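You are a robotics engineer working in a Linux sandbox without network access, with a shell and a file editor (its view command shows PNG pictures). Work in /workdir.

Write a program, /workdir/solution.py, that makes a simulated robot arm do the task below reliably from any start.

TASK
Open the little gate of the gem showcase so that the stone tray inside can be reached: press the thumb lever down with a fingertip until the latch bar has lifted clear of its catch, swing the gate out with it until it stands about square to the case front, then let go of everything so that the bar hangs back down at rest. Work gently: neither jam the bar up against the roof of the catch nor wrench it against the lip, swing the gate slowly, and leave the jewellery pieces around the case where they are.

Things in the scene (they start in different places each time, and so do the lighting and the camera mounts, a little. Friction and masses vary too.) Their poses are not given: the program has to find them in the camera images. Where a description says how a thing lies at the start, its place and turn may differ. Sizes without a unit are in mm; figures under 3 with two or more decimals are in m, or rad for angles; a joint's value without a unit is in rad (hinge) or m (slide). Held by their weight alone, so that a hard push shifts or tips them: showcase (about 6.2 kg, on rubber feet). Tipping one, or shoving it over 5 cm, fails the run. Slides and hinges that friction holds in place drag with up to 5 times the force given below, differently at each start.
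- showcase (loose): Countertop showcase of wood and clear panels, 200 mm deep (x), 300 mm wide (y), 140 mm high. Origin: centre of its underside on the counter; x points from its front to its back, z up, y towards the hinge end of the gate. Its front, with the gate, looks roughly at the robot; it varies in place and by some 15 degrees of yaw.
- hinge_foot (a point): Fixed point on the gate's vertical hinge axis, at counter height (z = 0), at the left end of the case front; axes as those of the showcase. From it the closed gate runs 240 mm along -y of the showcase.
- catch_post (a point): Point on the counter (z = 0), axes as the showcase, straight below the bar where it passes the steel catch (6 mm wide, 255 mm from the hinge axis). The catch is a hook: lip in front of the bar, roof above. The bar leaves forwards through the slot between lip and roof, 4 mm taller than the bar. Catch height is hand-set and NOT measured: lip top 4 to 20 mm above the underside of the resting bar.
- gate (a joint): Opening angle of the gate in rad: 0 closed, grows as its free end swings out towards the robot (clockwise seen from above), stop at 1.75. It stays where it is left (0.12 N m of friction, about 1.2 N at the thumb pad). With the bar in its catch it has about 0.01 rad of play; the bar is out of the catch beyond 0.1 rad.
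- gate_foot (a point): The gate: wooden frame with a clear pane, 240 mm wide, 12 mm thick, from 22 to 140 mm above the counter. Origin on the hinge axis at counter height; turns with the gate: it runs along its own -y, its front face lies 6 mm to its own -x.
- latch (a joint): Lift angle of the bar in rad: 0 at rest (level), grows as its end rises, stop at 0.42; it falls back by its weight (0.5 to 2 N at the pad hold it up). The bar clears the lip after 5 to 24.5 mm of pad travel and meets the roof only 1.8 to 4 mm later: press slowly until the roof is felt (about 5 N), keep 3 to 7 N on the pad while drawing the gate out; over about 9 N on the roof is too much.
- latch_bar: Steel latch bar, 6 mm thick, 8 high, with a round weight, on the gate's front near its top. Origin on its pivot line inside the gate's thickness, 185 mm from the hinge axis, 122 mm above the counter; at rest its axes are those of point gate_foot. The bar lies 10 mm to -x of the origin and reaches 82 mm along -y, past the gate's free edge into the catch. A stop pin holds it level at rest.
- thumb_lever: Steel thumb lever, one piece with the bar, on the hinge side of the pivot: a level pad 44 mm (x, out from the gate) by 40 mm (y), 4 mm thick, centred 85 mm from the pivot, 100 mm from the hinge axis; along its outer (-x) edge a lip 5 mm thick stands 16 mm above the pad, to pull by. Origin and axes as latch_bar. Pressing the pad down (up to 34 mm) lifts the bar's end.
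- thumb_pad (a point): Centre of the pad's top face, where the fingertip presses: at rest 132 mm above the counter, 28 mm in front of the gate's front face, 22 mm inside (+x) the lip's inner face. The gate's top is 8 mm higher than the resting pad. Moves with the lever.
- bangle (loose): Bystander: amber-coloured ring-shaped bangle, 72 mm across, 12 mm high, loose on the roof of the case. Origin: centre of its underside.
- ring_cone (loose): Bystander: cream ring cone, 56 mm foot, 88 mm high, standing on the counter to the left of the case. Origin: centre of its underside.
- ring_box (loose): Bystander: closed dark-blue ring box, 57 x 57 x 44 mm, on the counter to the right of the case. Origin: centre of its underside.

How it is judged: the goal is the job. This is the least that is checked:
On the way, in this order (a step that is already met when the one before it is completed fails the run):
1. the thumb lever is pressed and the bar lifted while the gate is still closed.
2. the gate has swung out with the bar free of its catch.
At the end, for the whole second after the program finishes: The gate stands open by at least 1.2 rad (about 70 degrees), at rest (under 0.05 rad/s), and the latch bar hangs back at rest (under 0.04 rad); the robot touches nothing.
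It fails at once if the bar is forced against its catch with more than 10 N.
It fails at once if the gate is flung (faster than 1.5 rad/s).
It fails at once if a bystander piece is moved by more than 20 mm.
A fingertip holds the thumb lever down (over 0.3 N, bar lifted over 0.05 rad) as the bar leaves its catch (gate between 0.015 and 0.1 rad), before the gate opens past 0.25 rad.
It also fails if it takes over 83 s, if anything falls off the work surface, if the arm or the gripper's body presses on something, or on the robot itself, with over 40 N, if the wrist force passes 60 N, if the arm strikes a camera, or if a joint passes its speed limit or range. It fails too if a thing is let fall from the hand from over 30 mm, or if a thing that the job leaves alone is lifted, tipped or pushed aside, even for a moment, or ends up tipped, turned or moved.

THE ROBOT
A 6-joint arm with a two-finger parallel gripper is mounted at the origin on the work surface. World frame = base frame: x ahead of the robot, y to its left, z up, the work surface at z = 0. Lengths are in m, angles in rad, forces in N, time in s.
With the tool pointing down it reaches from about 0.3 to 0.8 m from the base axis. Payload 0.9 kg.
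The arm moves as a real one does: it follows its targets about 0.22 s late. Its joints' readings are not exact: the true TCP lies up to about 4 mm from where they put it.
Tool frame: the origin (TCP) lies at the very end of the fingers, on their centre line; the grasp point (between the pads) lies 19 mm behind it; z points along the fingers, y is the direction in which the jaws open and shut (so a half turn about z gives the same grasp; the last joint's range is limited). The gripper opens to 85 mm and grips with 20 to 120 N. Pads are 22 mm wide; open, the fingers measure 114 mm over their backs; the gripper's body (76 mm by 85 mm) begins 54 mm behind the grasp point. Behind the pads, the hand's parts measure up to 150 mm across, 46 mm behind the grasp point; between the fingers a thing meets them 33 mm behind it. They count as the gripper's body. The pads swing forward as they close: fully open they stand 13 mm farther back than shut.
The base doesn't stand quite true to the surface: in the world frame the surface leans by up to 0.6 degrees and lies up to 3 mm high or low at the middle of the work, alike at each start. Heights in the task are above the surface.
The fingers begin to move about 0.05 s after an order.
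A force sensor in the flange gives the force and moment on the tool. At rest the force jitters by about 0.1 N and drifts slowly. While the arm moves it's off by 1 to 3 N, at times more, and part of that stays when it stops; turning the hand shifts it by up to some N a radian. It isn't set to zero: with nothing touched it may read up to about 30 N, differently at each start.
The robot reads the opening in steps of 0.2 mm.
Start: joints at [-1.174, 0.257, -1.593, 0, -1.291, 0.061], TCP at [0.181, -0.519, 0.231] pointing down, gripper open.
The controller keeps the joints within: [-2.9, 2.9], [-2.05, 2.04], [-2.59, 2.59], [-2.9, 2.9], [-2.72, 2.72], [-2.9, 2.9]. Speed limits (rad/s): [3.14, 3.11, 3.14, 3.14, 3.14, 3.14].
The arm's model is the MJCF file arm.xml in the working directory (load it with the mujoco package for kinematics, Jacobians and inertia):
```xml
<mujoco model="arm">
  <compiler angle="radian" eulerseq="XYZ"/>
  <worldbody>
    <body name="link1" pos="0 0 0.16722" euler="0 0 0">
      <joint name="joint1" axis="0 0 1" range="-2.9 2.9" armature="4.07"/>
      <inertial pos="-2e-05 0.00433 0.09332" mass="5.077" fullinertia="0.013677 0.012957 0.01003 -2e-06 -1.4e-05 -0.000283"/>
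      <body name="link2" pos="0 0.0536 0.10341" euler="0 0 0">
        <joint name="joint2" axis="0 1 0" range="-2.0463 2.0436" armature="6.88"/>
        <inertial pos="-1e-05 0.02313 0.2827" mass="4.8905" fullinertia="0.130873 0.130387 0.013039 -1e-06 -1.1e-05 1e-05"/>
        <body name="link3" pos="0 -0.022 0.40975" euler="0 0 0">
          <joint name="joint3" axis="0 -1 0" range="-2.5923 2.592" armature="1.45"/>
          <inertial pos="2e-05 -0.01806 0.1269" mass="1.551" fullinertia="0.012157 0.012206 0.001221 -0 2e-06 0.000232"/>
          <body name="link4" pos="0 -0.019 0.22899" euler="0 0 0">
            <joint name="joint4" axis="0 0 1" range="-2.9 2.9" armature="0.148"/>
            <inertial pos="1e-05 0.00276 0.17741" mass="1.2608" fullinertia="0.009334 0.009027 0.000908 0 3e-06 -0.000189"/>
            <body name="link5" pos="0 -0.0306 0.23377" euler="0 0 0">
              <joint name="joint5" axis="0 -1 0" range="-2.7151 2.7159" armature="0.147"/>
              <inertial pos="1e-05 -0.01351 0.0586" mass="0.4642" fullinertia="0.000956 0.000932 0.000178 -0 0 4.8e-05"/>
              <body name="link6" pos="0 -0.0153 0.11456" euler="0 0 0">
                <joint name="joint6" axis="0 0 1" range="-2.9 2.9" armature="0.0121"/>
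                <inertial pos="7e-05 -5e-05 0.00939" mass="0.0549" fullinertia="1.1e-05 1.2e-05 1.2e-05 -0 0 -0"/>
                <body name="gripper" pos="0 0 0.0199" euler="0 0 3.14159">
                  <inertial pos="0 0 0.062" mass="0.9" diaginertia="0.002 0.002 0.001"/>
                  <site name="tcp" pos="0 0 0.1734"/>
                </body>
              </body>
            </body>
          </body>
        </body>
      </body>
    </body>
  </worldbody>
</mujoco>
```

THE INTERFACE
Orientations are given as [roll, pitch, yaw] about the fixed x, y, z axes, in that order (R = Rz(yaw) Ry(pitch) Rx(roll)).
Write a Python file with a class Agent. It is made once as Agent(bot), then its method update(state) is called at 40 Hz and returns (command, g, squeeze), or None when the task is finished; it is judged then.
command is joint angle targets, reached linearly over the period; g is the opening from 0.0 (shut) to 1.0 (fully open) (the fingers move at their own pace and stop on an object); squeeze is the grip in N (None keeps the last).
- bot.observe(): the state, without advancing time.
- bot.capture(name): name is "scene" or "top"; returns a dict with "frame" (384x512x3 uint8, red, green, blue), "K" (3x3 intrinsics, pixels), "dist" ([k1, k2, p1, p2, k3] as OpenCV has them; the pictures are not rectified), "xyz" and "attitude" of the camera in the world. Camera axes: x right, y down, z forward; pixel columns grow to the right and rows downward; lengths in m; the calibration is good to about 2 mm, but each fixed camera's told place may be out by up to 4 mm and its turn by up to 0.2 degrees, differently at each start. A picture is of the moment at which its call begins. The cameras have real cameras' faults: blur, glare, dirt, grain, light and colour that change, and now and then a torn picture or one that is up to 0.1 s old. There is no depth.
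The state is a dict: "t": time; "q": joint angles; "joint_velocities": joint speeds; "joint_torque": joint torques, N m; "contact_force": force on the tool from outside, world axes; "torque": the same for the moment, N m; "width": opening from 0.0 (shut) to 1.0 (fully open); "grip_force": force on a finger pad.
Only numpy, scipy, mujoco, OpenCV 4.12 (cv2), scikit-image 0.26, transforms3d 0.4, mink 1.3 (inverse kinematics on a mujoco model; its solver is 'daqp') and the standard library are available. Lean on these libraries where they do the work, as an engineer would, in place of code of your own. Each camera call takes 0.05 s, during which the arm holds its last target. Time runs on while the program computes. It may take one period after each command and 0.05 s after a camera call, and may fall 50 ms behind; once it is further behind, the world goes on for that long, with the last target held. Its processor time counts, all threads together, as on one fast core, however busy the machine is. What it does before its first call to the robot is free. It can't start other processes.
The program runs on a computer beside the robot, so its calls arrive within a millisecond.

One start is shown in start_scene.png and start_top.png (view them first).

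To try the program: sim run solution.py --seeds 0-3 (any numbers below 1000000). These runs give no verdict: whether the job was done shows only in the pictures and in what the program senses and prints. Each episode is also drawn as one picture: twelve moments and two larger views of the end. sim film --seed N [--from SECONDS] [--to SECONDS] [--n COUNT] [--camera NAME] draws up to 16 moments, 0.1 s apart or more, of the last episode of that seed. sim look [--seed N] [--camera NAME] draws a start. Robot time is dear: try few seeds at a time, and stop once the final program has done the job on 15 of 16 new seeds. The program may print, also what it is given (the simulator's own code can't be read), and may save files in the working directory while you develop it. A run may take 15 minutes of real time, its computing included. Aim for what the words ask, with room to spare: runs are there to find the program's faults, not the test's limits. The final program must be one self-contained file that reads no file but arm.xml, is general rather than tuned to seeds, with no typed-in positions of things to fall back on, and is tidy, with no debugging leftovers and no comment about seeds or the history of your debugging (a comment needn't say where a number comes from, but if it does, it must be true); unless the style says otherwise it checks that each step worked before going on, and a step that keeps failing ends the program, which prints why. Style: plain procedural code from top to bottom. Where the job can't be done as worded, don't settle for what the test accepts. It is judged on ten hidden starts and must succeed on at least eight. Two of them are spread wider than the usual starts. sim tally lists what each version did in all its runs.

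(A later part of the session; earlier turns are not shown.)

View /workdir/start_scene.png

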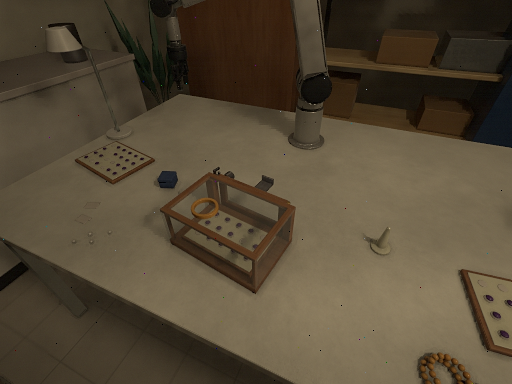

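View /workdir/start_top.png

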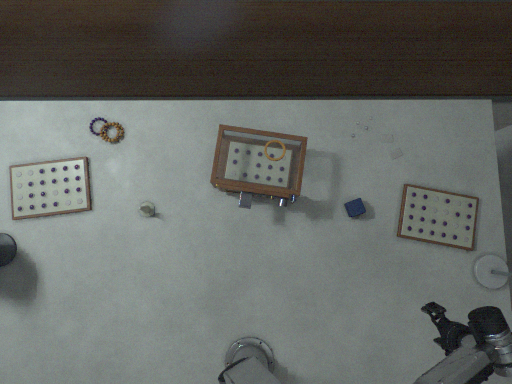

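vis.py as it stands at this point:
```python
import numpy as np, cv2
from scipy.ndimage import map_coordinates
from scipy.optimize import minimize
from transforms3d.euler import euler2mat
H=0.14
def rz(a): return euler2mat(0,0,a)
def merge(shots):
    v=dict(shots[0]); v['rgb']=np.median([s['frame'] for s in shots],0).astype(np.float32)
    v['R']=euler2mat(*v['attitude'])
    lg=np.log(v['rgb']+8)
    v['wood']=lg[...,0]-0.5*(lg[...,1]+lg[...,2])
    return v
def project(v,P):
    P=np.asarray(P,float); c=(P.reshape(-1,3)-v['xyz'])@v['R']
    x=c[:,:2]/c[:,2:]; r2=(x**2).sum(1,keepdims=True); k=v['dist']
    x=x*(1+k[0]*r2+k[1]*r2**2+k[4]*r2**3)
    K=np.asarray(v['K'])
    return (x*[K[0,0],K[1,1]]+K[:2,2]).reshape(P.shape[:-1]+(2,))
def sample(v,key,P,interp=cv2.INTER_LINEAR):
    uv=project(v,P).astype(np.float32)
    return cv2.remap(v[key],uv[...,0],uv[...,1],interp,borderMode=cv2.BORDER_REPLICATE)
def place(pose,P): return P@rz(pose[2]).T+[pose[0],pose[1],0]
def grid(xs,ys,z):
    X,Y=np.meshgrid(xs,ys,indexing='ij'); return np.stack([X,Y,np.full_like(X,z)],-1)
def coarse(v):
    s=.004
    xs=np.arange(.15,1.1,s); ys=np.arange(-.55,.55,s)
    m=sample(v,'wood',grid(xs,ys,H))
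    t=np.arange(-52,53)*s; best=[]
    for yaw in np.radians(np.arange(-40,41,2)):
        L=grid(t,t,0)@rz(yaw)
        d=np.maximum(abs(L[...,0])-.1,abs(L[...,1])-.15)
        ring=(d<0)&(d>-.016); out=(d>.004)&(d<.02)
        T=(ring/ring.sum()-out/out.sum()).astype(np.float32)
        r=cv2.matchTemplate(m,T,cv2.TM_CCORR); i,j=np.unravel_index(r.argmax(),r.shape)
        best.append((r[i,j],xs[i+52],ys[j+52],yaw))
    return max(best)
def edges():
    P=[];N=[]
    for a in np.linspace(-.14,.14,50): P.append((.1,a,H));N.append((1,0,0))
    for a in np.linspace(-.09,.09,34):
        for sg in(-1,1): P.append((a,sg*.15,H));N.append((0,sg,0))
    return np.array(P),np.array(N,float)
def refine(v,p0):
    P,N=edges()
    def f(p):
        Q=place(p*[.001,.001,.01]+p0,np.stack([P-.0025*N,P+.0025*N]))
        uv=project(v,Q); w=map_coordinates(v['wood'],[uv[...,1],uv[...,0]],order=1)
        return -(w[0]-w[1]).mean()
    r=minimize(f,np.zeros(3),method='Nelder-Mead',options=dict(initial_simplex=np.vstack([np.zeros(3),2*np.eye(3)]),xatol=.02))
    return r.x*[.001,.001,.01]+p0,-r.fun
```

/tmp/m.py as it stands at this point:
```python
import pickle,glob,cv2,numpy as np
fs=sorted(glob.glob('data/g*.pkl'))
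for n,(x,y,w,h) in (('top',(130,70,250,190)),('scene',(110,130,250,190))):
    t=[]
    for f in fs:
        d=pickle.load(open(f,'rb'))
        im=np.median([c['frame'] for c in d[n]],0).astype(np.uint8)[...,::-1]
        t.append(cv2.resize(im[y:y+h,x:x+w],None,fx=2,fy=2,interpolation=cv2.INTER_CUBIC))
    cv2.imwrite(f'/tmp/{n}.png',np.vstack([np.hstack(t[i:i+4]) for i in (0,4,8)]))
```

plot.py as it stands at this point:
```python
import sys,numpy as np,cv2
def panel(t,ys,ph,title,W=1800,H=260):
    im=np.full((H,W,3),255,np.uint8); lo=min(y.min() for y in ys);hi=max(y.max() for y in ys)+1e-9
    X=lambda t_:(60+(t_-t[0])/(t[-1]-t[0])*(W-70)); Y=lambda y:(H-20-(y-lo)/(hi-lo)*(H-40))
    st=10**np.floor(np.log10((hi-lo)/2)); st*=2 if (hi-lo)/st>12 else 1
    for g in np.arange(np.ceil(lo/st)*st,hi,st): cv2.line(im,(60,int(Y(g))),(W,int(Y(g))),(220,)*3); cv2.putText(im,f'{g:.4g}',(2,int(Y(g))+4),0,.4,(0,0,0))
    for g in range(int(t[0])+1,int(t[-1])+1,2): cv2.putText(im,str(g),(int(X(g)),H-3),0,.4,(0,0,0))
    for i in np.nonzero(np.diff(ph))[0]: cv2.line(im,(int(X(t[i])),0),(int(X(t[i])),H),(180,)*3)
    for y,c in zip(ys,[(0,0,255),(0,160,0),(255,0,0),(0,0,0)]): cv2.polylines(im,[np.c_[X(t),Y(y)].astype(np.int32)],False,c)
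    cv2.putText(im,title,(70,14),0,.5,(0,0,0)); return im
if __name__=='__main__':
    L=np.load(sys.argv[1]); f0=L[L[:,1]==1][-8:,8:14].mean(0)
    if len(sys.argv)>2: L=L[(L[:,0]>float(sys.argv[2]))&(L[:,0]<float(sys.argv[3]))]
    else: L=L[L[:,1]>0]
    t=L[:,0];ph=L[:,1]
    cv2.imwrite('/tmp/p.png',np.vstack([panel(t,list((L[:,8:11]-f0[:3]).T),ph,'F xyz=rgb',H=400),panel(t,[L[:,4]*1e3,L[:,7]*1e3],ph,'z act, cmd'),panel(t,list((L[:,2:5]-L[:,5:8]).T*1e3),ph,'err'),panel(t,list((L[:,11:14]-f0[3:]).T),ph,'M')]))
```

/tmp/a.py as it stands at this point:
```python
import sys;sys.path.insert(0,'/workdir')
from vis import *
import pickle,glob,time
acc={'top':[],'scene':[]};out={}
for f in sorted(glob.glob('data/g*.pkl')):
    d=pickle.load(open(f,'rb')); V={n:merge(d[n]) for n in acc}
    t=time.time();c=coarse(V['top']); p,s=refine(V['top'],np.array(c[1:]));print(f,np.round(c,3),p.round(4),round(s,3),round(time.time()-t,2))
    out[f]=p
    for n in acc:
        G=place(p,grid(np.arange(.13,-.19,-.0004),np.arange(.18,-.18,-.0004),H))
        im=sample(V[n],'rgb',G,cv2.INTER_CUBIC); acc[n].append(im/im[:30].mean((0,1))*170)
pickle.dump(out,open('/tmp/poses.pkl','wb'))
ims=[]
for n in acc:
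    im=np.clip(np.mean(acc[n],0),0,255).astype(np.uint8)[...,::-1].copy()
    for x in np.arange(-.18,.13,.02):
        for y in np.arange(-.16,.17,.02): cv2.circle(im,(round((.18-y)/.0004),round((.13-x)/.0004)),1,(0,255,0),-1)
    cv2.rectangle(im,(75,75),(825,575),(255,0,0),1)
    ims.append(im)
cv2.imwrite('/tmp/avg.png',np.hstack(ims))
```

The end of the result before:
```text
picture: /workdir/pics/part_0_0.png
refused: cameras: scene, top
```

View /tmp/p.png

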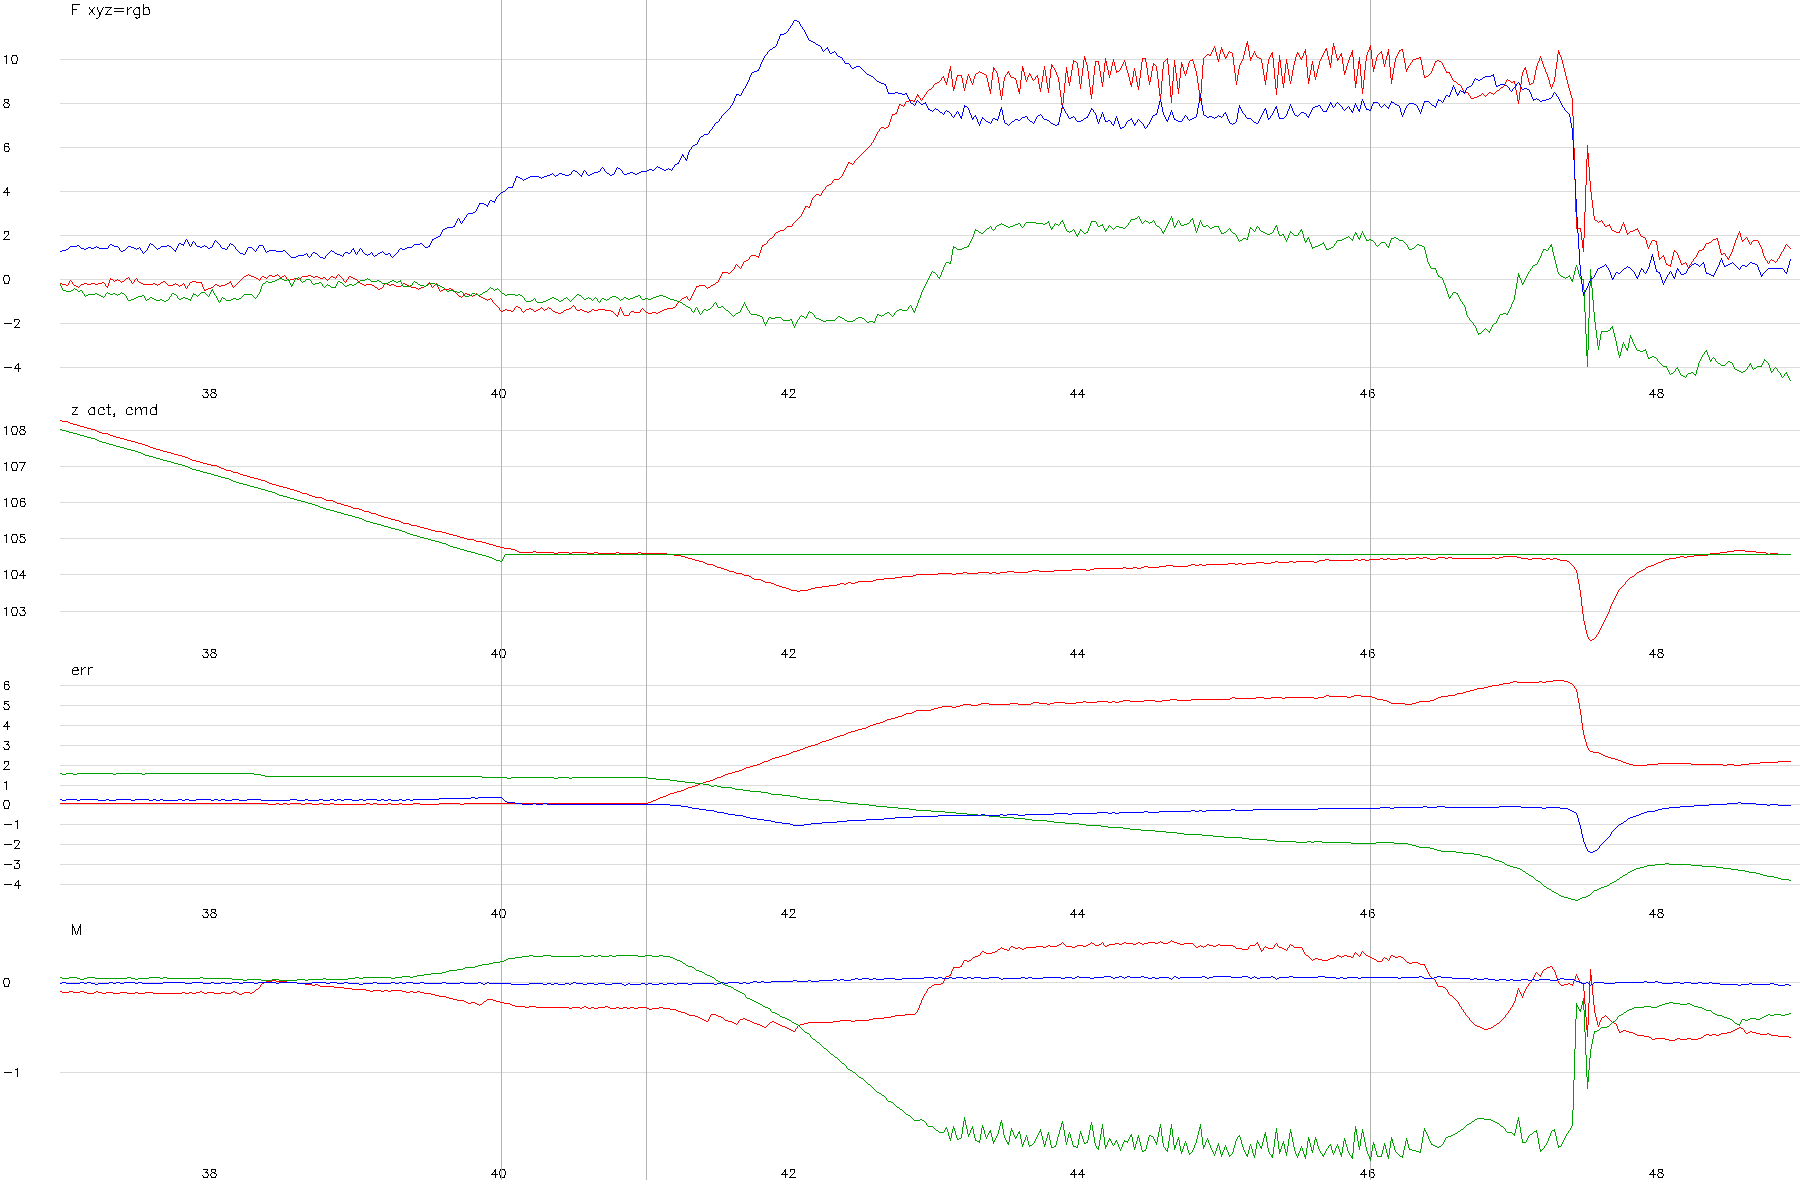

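```bash
cd /workdir; python -c "
import numpy as np
np.set_printoptions(precision=2,suppress=True,linewidth=150)
L=np.load('data/log4396924.npy')
for i in list(range(0,240,8))+[-200,-100,-20,-1]: print(L[i,0].round(2),L[i,8:14],L[i,14].round(3))
v=np.linalg.norm(np.diff(L[:,2:4],axis=0),axis=1)/.025
m=(L[1:,0]>47)&(L[1:,0]<48);print(v[m]*1e3)
print(np.diff(L[:,0]).max())
"
```

```text
0.0 [  5.62  10.61 -17.76   0.35  -0.02   0.1 ] 0.999
0.45 [  5.6   10.46 -17.6    0.35  -0.     0.1 ] 0.776
0.65 [  4.19  11.48 -17.78   0.34   0.04   0.09] 0.423
0.85 [  4.05   9.24 -17.69   0.3    0.04   0.09] 0.053
1.05 [  2.32  10.44 -17.68   0.25   0.09   0.09] 0.0
1.25 [  0.2    9.51 -17.67   0.19   0.1    0.07] 0.0
1.45 [ -1.21   6.53 -18.17   0.11   0.12   0.05] 0.0
1.65 [ -1.73   7.25 -16.67   0.04   0.09   0.02] 0.0
1.85 [ -1.36   2.93 -18.6   -0.06   0.03   0.01] 0.0
2.05 [  0.27   1.08 -17.5   -0.11  -0.06   0.01] 0.0
2.25 [  0.55  -1.39 -16.51  -0.13  -0.15   0.02] 0.0
2.45 [  1.85  -1.24 -18.38  -0.09  -0.25   0.02] 0.0
2.65 [  4.79  -2.85 -17.82  -0.04  -0.32   0.03] 0.0
2.85 [  6.84  -3.59 -17.05   0.01  -0.36   0.06] 0.0
3.05 [  7.88  -2.78 -17.02   0.07  -0.41   0.07] 0.0
3.25 [  8.7   -1.38 -17.4    0.12  -0.39   0.07] 0.0
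3.45 [  8.42  -0.88 -17.36   0.13  -0.38   0.07] 0.0
3.65 [  8.64  -0.83 -17.99   0.13  -0.39   0.07] 0.0
3.85 [  8.99  -0.92 -16.89   0.12  -0.38   0.08] 0.0
4.05 [  8.93  -0.38 -17.37   0.14  -0.38   0.07] 0.0
4.25 [  9.3   -1.16 -16.82   0.13  -0.4    0.08] 0.0
4.45 [  9.33  -0.28 -17.92   0.12  -0.4    0.08] 0.0
4.65 [  9.13  -0.66 -17.72   0.13  -0.38   0.08] 0.0
4.85 [  9.01  -1.21 -17.76   0.13  -0.39   0.08] 0.0
5.05 [  8.92  -0.8  -17.43   0.13  -0.4    0.08] 0.0
5.25 [  8.71  -1.49 -17.26   0.12  -0.39   0.08] 0.0
5.45 [  8.8   -0.62 -17.24   0.13  -0.38   0.08] 0.0
5.65 [  8.69  -0.53 -17.27   0.12  -0.39   0.07] 0.0
5.85 [  8.92  -0.64 -17.49   0.13  -0.4    0.07] 0.0
6.05 [  8.88  -0.71 -17.38   0.13  -0.4    0.08] 0.0
60.12 [  0.66  -0.92 -17.72  -0.14  -0.26   0.  ] -0.0
62.62 [ -0.17  -0.51 -18.07  -0.12  -0.14   0.01] 0.0
64.62 [ -0.13  -0.93 -18.01  -0.12  -0.15   0.01] 0.0
65.1 [ -0.07  -0.56 -18.58  -0.11  -0.15   0.  ] 0.0
[ 5.63  5.44  5.91  9.02  7.01  6.56  7.65  6.35  6.55  6.55  7.93  6.21  7.06  7.13  7.83  9.53 11.31 12.44 13.17 21.09 52.1  54.08 38.66 21.5
 19.34 15.38 18.44 18.22 18.2  16.96 18.   19.29 20.28 19.27 18.82 18.54 16.58 16.03 16.44]
0.275
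```

```bash
cd /workdir; cat > solution.py <<'E'
"""Open the gate of the gem showcase with the tip of the closed gripper.

Find the case in the top camera, feel for the lip of the thumb lever, press the
lever until the bar meets the roof of its catch, draw the gate out under force
control, swing it square, let go, and check the result in the camera.

The steps are generators that yield one joint target per control period.
Fingertip places are given in the gate's frame (origin at the foot of the hinge,
x into the gate, y towards the hinge, z up). Units: m, rad, N, s.
"""
from types import SimpleNamespace

import cv2
import mink
import mujoco
import numpy as np
from scipy.ndimage import map_coordinates
from scipy.optimize import minimize
from transforms3d.euler import euler2mat

DT = 0.025

# Showcase, gate and lever.
CASE_HALF_DEPTH, CASE_HALF_WIDTH, CASE_HEIGHT = 0.100, 0.150, 0.140
ROOF_RAIL_WIDTH = 0.016
HINGE_IN_CASE = np.array([-0.106, 0.125, 0.0])
GATE_LOWER_RAIL_Z = 0.035
PAD_Y, PAD_Z = -0.100, 0.132
LIP_X = -0.056
FINGER_HALF_WIDTH = 0.011

# Fingertip places.
TRAVEL_Z = 0.230
ENTRY_X = -0.032                      # about midway between the lip and the gate
HOOK_X = LIP_X + FINGER_HALF_WIDTH    # finger against the lip
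HOOK_Z = PAD_Z + 0.007                # above the pad, below the top of the lip
LOWEST_Z = PAD_Z - 0.040

# Forces and force control.
LIP_TOUCH_FORCE = 1.5
ROOF_FORCE = 4.8
HOLD_FORCE = 4.0
PRESS_LIMIT = 7.5
PULL_LIMIT = 14.0
PRESS_GAIN = 0.0005                   # m/s per N
PRESS_SPEED = 0.0018
SLIDE_GAIN = 0.0012                   # m/s per N
SLIDE_DEADBAND = 1.0
SLIDE_RANGE = 0.010

# Gate angles and speeds.
FREE_ANGLE = 0.11
OPEN_ANGLE = np.pi / 2
OPEN_TOLERANCE = 0.2
DRAW_SPEED = 0.012
SWING_SPEED = 0.20

LAST_RETRY_TIME = 55.0


class StepFailed(Exception):
    """A step could not be done; the message says why."""


def rot_z(angle):
    return euler2mat(0.0, 0.0, angle)


def ease(duration):
    """Fractions from 0 to 1, one per period, with a soft start and stop."""
    u = np.linspace(0.0, 1.0, round(duration / DT) + 1)[1:]
    return u * u * (3.0 - 2.0 * u)


# ---------------------------------------------------------------- vision

def look(bot):
    """Median of a few top pictures, with a map of how wood-red each pixel is."""
    shots = [bot.capture("top") for _ in range(5)]
    view = dict(shots[0])
    log_rgb = np.log(np.median([shot["frame"] for shot in shots], axis=0) + 8.0)
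    view["wood"] = log_rgb[..., 0] - log_rgb[..., 1:].mean(axis=-1)
    return view


def wood_at(view, points):
    """The wood map at the pixels where world points (..., 3) appear."""
    in_camera = (points.reshape(-1, 3) - view["xyz"]) @ euler2mat(*view["attitude"])
    pixels, _ = cv2.projectPoints(in_camera, np.zeros(3), np.zeros(3),
                                  np.asarray(view["K"], float), np.asarray(view["dist"], float))
    columns, rows = pixels.reshape(-1, 2).T
    values = map_coordinates(view["wood"], [rows, columns], order=1, mode="nearest")
    return values.reshape(points.shape[:-1])


def grid(xs, ys, z):
    x, y = np.meshgrid(xs, ys, indexing="ij")
    return np.stack([x, y, np.full_like(x, z)], axis=-1)


def match_roof(view):
    """Rough (x, y, yaw) of the case: match its roof frame over the arm's reach."""
    cell, half = 0.004, 52
    xs, ys = np.arange(0.15, 1.10, cell), np.arange(-0.60, 0.60, cell)
    plan = wood_at(view, grid(xs, ys, CASE_HEIGHT)).astype(np.float32)
    span = np.arange(-half, half + 1) * cell
    matches = []
    for yaw in np.radians(np.arange(-44, 45, 2)):
        local = np.abs(grid(span, span, 0.0) @ rot_z(yaw))
        outside = np.maximum(local[..., 0] - CASE_HALF_DEPTH, local[..., 1] - CASE_HALF_WIDTH)
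        frame = (outside < 0.0) & (outside > -ROOF_RAIL_WIDTH)
        around = (outside > 0.004) & (outside < 0.020)
        template = (frame / frame.sum() - around / around.sum()).astype(np.float32)
        _, score, _, (j, i) = cv2.minMaxLoc(cv2.matchTemplate(plan, template, cv2.TM_CCORR))
        matches.append((score, xs[i + half], ys[j + half], yaw))
    return np.array(max(matches)[1:])


def fit_roof(view, rough):
    """Refine a pose on the roof's back and side edges; also give the weakest edge's contrast."""
    along, across = np.linspace(-0.93, 0.93, 40), np.array([-0.0025, 0.0025])
    edges = np.stack([
        grid(CASE_HALF_DEPTH + across, CASE_HALF_WIDTH * along, CASE_HEIGHT),
        grid(CASE_HALF_DEPTH * along, CASE_HALF_WIDTH + across, CASE_HEIGHT).swapaxes(0, 1),
        grid(CASE_HALF_DEPTH * along, -CASE_HALF_WIDTH - across, CASE_HEIGHT).swapaxes(0, 1)])

    def contrasts(pose):
        wood = wood_at(view, edges @ rot_z(pose[2]).T + [pose[0], pose[1], 0.0])
        return (wood[:, 0] - wood[:, 1]).mean(axis=1)

    simplex = rough + np.vstack([np.zeros(3), np.diag([0.002, 0.002, 0.02])])
    pose = minimize(lambda p: -contrasts(p).sum(), rough, method="Nelder-Mead",
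                    options={"initial_simplex": simplex, "xatol": 1e-4}).x
    return pose, contrasts(pose).min()


def find_case(bot):
    """The foot of the hinge and the yaw of the case."""
    for _ in range(3):
        view = look(bot)
        (x, y, yaw), contrast = fit_roof(view, match_roof(view))
        if contrast > 0.08:
            return np.array([x, y, 0.0]) + rot_z(yaw) @ HINGE_IN_CASE, yaw
    raise StepFailed("the showcase is not to be seen in the top camera")


def find_gate_angle(r):
    """Opening angle at which the gate's two wooden rails stand out from the counter."""
    lengths = -np.linspace(0.08, 0.23, 30)
    rails = np.stack([grid([-0.025, 0.0, 0.025], lengths, z)
                      for z in (CASE_HEIGHT, GATE_LOWER_RAIL_Z)])
    angles = np.arange(0.2, 1.9, 0.005)
    points = np.stack([r.hinge + rails @ rot_z(r.yaw - angle).T for angle in angles])
    for _ in range(3):
        wood = wood_at(look(r.bot), points).mean(axis=-1)
        contrast = (wood[..., 1] - wood[..., ::2].mean(axis=-1)) @ [0.75, 0.25]
        if contrast.max() > 0.06:
            return angles[contrast.argmax()]
    raise StepFailed("no open gate is to be seen in the top camera")


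# ---------------------------------------------------------------- arm

def make_robot(bot):
    """The record that all steps share."""
    state = bot.observe()
    return SimpleNamespace(
        bot=bot, state=state,
        arm=mink.Configuration(mujoco.MjModel.from_xml_path("arm.xml")),
        task=mink.FrameTask("tcp", "site", position_cost=1.0, orientation_cost=0.3),
        q=np.array(state["q"]),           # last joint target
        hinge=None, yaw=None,             # where the case stands
        angle=0.0, tip=np.zeros(3),       # target: gate angle, fingertip in that gate frame
        hook_x=HOOK_X,                    # fingertip x at which the lip was felt
        fixed_bias=np.zeros(3), turning_bias=np.zeros(3))


def tool_pose(r):
    """Measured place and yaw of the fingertip in the world."""
    r.arm.update(np.array(r.state["q"]))
    pose = r.arm.get_transform_frame_to_world("tcp", "site")
    return pose.translation(), pose.rotation().compute_yaw_radians()


def measured_tip(r):
    return (tool_pose(r)[0] - r.hinge) @ rot_z(r.yaw - r.angle)


def measured_angle(r):
    """Gate angle that follows from the fingertip's place, if it is against the lip."""
    x, y, _ = measured_tip(r)
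    return r.angle + np.arctan2(-x, -y) - np.arctan2(-r.hook_x, -y)


def force(r):
    """Force on the finger in the gate's frame: x resists the pull, z the press."""
    bias = r.fixed_bias + rot_z(tool_pose(r)[1]) @ r.turning_bias
    return (r.state["contact_force"] - bias) @ rot_z(r.yaw - r.angle)


def solve(r, iterations=2):
    """Joint target for r.tip and r.angle, with the fingers down and the jaws along the gate."""
    yaw = r.yaw - r.angle
    r.task.set_target(mink.SE3.from_rotation_and_translation(
        mink.SO3.from_rpy_radians(np.pi, 0.0, yaw), r.hinge + rot_z(yaw) @ r.tip))
    r.arm.update(r.q)
    for _ in range(iterations):
        r.arm.integrate_inplace(mink.solve_ik(r.arm, [r.task], 1.0, "daqp", damping=1e-6), 1.0)
    if np.linalg.norm(r.task.compute_error(r.arm)) > 0.002:
        raise StepFailed("the thumb lever is out of the arm's reach")
    r.q = r.arm.q
    return r.q


def move_joints(r, start, goal, duration):
    for u in ease(duration):
        r.q = start + u * (goal - start)
        yield r.q


def move_tip(r, offset, duration, press_limit=np.inf):
    """Move the fingertip by an offset; give False if it met something below."""
    start = r.tip.copy()
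    for u in ease(duration):
        r.tip = start + u * np.asarray(offset)
        yield solve(r)
        if force(r)[2] > press_limit:
            return False
    return True


def rest(r, duration):
    """Stand still; give the mean raw force over the second half of the time."""
    readings = []
    for _ in range(round(duration / DT)):
        yield r.q
        readings.append(r.state["contact_force"])
    return np.mean(readings[len(readings) // 2:], axis=0)


def zero_force(r):
    reading = yield from rest(r, 0.8)
    r.fixed_bias = reading - rot_z(tool_pose(r)[1]) @ r.turning_bias


def regulate_press(r, wanted, lowest):
    """One period of height control towards a press force."""
    speed = np.clip(PRESS_GAIN * (force(r)[2] - wanted), -PRESS_SPEED, 2.0 * PRESS_SPEED)
    r.tip[2] = max(r.tip[2] + speed * DT, lowest)


def yield_along_lip(r):
    """One period of giving way along the lip, so that friction there can't bind the gate."""
    drag = force(r)[1]
    excess = drag - np.clip(drag, -SLIDE_DEADBAND, SLIDE_DEADBAND)
    r.tip[1] = np.clip(r.tip[1] + SLIDE_GAIN * excess * DT,
                       PAD_Y - SLIDE_RANGE, PAD_Y + SLIDE_RANGE)


# ---------------------------------------------------------------- steps

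def go_above_pad(r):
    start = r.q.copy()
    r.tip = np.array([ENTRY_X, PAD_Y, TRAVEL_Z])
    r.q[[0, 5]] = 0.0, r.angle - r.yaw
    yield from move_joints(r, start, solve(r, iterations=30), 2.5)


def approach_and_calibrate(r):
    """Go above the pad; readings at two yaws give the sensor bias that turns with the hand."""
    first = yield from rest(r, 0.4)
    first_yaw = tool_pose(r)[1]
    yield from go_above_pad(r)
    yield from rest(r, 0.3)
    second = yield from rest(r, 0.6)
    turn = (rot_z(tool_pose(r)[1]) - rot_z(first_yaw))[:2, :2]
    r.turning_bias[:2] = np.linalg.solve(turn, (second - first)[:2])
    r.fixed_bias = second - rot_z(tool_pose(r)[1]) @ r.turning_bias
    if r.state["width"] > 0.05:
        raise StepFailed("the gripper did not close")


def feel_for_lip(r):
    """Lower the finger behind the lip and move out until it touches; stop just short of it."""
    for entry_x, height in ((ENTRY_X, HOOK_Z), (ENTRY_X + 0.006, HOOK_Z - 0.005),
                            (ENTRY_X - 0.007, HOOK_Z - 0.005)):
        above = np.array([entry_x, PAD_Y, PAD_Z + 0.035])
        yield from move_tip(r, above - r.tip, 1.0)
        if (yield from move_tip(r, [0.0, 0.0, height - r.tip[2]], 1.5, PRESS_LIMIT)):
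            yield from zero_force(r)
            touching = 0
            while touching < 3 and r.tip[0] > HOOK_X - 0.016:
                r.tip[0] -= 0.004 * DT
                yield solve(r)
                touching = touching + 1 if force(r)[0] > LIP_TOUCH_FORCE else 0
            if touching == 3:
                r.hook_x = measured_tip(r)[0]
                yield from move_tip(r, [r.hook_x + 0.0015 - r.tip[0], 0.0, 0.0], 0.4)
                return
        print("The finger missed the lip of the thumb lever.")
        yield from move_tip(r, [0.0, 0.0, above[2] - r.tip[2]], 1.0)
    raise StepFailed("the lip of the thumb lever was not found")


def press_to_roof(r, roof_force):
    """Press the pad slowly until the bar is felt against the roof of the catch."""
    pressing = 0
    while pressing < 4:
        if r.tip[2] <= LOWEST_Z:
            raise StepFailed("the roof of the catch was not felt within the lever's travel")
        regulate_press(r, roof_force + 0.6, LOWEST_Z)
        yield solve(r)
        pressing = pressing + 1 if force(r)[2] > roof_force else 0


def draw_out(r):
    """Draw the bar through the slot of the catch; give False if it is held back."""
    lowest = r.tip[2] - 0.001
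    while measured_angle(r) < FREE_ANGLE:
        pull, _, press = force(r)
        if pull > PULL_LIMIT or r.angle > 2.0 * FREE_ANGLE:
            return False
        # The draw pauses while the press force is too high.
        r.angle += DRAW_SPEED * np.clip((HOLD_FORCE + 2.0 - press) / 1.5, 0.0, 1.0) * DT
        regulate_press(r, HOLD_FORCE, lowest)
        yield_along_lip(r)
        yield solve(r)
    return True


def unlatch(r):
    for roof_force in (ROOF_FORCE, ROOF_FORCE + 0.7):
        yield from press_to_roof(r, roof_force)
        if (yield from draw_out(r)):
            return
        print("The bar is held back in its catch.")
        stuck_at = r.angle
        for u in ease(2.0):
            r.angle = (1.0 - u) * stuck_at
            regulate_press(r, HOLD_FORCE / 2.0, r.tip[2])
            yield solve(r)
    raise StepFailed("the bar does not come out of its catch")


def swing(r):
    """Carry the gate round to square, with the hand turning along."""
    lowest, speed = r.tip[2], DRAW_SPEED
    while r.angle < OPEN_ANGLE:
        if np.linalg.norm(force(r)) > 1.5 * PULL_LIMIT:
            print("The gate resists the swing.")
            return
        braking_speed = np.sqrt(2.0 * 0.15 * (OPEN_ANGLE - r.angle))
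        speed = min(speed + 0.15 * DT, SWING_SPEED, braking_speed)
        r.angle += speed * DT
        regulate_press(r, HOLD_FORCE, lowest)
        yield_along_lip(r)
        yield solve(r)


def let_go(r):
    """Step back from the lip, let the lever rise under the finger, and lift the hand clear."""
    yield from rest(r, 0.3)
    yield from move_tip(r, [measured_tip(r)[0] + 0.004 - r.tip[0], 0.0, 0.0], 0.8)
    yield from move_tip(r, [0.0, 0.0, HOOK_Z - r.tip[2]], 2.5)
    yield from move_tip(r, [0.0, 0.0, TRAVEL_Z - r.tip[2]], 1.2)


def open_gate(r):
    home = r.q.copy()
    r.hinge, r.yaw = find_case(r.bot)
    yield from approach_and_calibrate(r)
    try:
        yield from feel_for_lip(r)
        yield from unlatch(r)
    except StepFailed:
        yield from let_go(r)
        raise
    for attempt in range(2):
        yield from swing(r)
        yield from let_go(r)
        yield from move_joints(r, r.q, home, 2.5)
        yield from rest(r, 0.4)
        r.angle = find_gate_angle(r)
        if r.angle > OPEN_ANGLE - OPEN_TOLERANCE:
            print(f"Done: the gate stands open at {np.degrees(r.angle):.0f} degrees.")
            return
        if attempt == 1 or r.state["t"] > LAST_RETRY_TIME:
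            break
        print("The gate is not yet square; taking hold of it again.")
        yield from go_above_pad(r)
        yield from feel_for_lip(r)
    raise StepFailed(f"the gate opened to only {np.degrees(r.angle):.0f} degrees")


class Agent:
    def __init__(self, bot):
        self.robot = make_robot(bot)
        self.steps = open_gate(self.robot)

    def update(self, state):
        self.robot.state = state
        try:
            return next(self.steps), 0.0, 40.0
        except StopIteration:
            return None
        except StepFailed as reason:
            print(f"Stopped: {reason}.")
            return None
E
cat > mkdev.py <<'E'
import sys
src=open('solution.py').read()
for a in sys.argv[1:]:
    o,n=a.split('=>'); assert o in src,o; src=src.replace(o,n)
open('dev.py','w').write(src+'''
import pickle
_A=Agent
PH=['approach_and_calibrate','feel_for_lip','press_to_roof','draw_out','swing','let_go','move_joints']
_look=look
VIEWS=[]
def look(bot):
    v=_look(bot); VIEWS.append(v); return v
class Agent(_A):
    def __init__(s,bot): super().__init__(bot); s.log=[]
    def update(s,st):
        out=super().update(st); r=s.robot
        g=s.steps; names=[]
        while g is not None: names.append(g.gi_code.co_name); g=g.gi_yieldfrom
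        ph=next((i for i,n in enumerate(PH) if n in names),7)
        if r.hinge is not None: s.log.append(np.r_[st['t'],ph,force(r),measured_tip(r),r.tip,r.angle,measured_angle(r),tool_pose(r)[0],st['q']])
        if out is None:
            L=np.array(s.log); k=int(VIEWS[0]['xyz'][0]*1e7); np.save(f'data/L{k}.npy',L)
            pickle.dump(dict(v=VIEWS,hinge=r.hinge,yaw=r.yaw,scene=[r.bot.capture('scene') for _ in range(3)]),open(f'data/V{k}.pkl','wb'))
            print(k,'hinge',r.hinge.round(3),'yaw %.2f lip err %.1f'%(r.yaw,(r.hook_x-HOOK_X)*1e3))
            for i in range(1,6):
                M=L[L[:,1]==i]
                if len(M):
                    F=(M[1:,2:5]+M[:-1,2:5])/2; v=np.linalg.norm(np.diff(M[:,13:15],axis=0),axis=1).max()/DT
                    print(' %-13s t %.1f Fmax'%(PH[i],M[-1,0]),F.max(0).round(1),'min',F.min(0).round(1),'tip',(M[-1,5:8]*1e3).round(1),'ang %.2f vmax %.0f'%(M[-1,12],v*1e3))
        return out
''')
E
cat > plot2.py <<'E'
from plot import *
L=np.load(f'data/L{sys.argv[1]}.npy'); L=L[(L[:,1]>0)&(L[:,1]<6)]
if len(sys.argv)>2: L=L[(L[:,0]>float(sys.argv[2]))&(L[:,0]<float(sys.argv[3]))]
t=L[:,0];ph=L[:,1]
cv2.imwrite('/tmp/p.png',np.vstack([panel(t,list(L[:,2:5].T),ph,'F xyz=rgb',H=450),panel(t,[np.minimum(L[:,7],.145)*1e3,np.minimum(L[:,10],.145)*1e3],ph,'z act, cmd'),panel(t,[L[:,5]*1e3+45,L[:,6]*1e3+100,L[:,8]*1e3+45,L[:,9]*1e3+100],ph,'x,y act; x,y cmd')]))
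E
python - <<'E'
import solution as S,pickle,glob,time,numpy as np
P=pickle.load(open('/tmp/poses.pkl','rb'))
for f in sorted(glob.glob('data/g*.pkl')):
    it=iter(pickle.load(open(f,'rb'))['top'])
    class B: capture=staticmethod(lambda n:next(it))
    t=time.process_time();v=S.look(B);p,c=S.fit_roof(v,S.match_roof(v));print((p-P[f]).round(4),round(c,2),round(time.process_time()-t,2))
E
python mkdev.py; sim run dev.py --seeds 0; python plot2.py 4396924
```

View /tmp/p.png

```text
[-0.0001 -0.0001 -0.002 ] 0.26 0.12
[ 0.0001 -0.0001 -0.0005] 0.29 0.1
[ 0.0001 -0.     -0.0005] 0.27 0.09
[-0.      0.      0.0014] 0.23 0.09
[-0.0001 -0.     -0.0006] 0.26 0.1
[-0.    -0.     0.001] 0.32 0.1
[ 0.0001 -0.     -0.0006] 0.16 0.09
[ 0.0001 -0.     -0.0002] 0.14 0.07
[ 0.0002  0.0001 -0.0025] 0.25 0.09
[-0.      0.0001 -0.0002] 0.29 0.09
[ 0.     -0.     -0.0014] 0.29 0.1
[0.0001 0.0001 0.0015] 0.32 0.1
seed 0: ran (62.13 s, 0.07 s of it while the program computed)
  peaks (forces smoothed over 0.04 s; joint_speed as a share of its limit): {'wrist_N': 10.5, 'joint_speed': 0.37}
  printed:
    Done: the gate stands open at 95 degrees.
    4396924 hinge [0.523 0.027 0.   ] yaw -0.27 lip err -3.3
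     feel_for_lip  t 12.2 Fmax [4.5 1.1 1.1] min [-0.8 -1.  -3.2] tip [ -48.4 -100.   139.1] ang 0.00 vmax 6
     press_to_roof t 31.0 Fmax [4.4 1.5 5. ] min [-0.6 -2.4 -3. ] tip [ -46.8 -100.1  105.8] ang -0.01 vmax 7
     draw_out      t 44.3 Fmax [6.4 3.4 5.9] min [-0.5 -2.8  0.2] tip [ -46.6 -101.3  104.5] ang 0.11 vmax 8
     swing         t 52.7 Fmax [9.5 6.7 1.4] min [ 4.  -0.6 -0.4] tip [-44.  -94.4 104.1] ang 1.53 vmax 24
     let_go        t 57.5 Fmax [5.9 1.5 1.4] min [-0.9 -3.  -1.4] tip [-41.1 -90.9 220.2] ang 1.51 vmax 15
seed 0 drawn, picture: /workdir/pics/film_14_0.png
1 run
```

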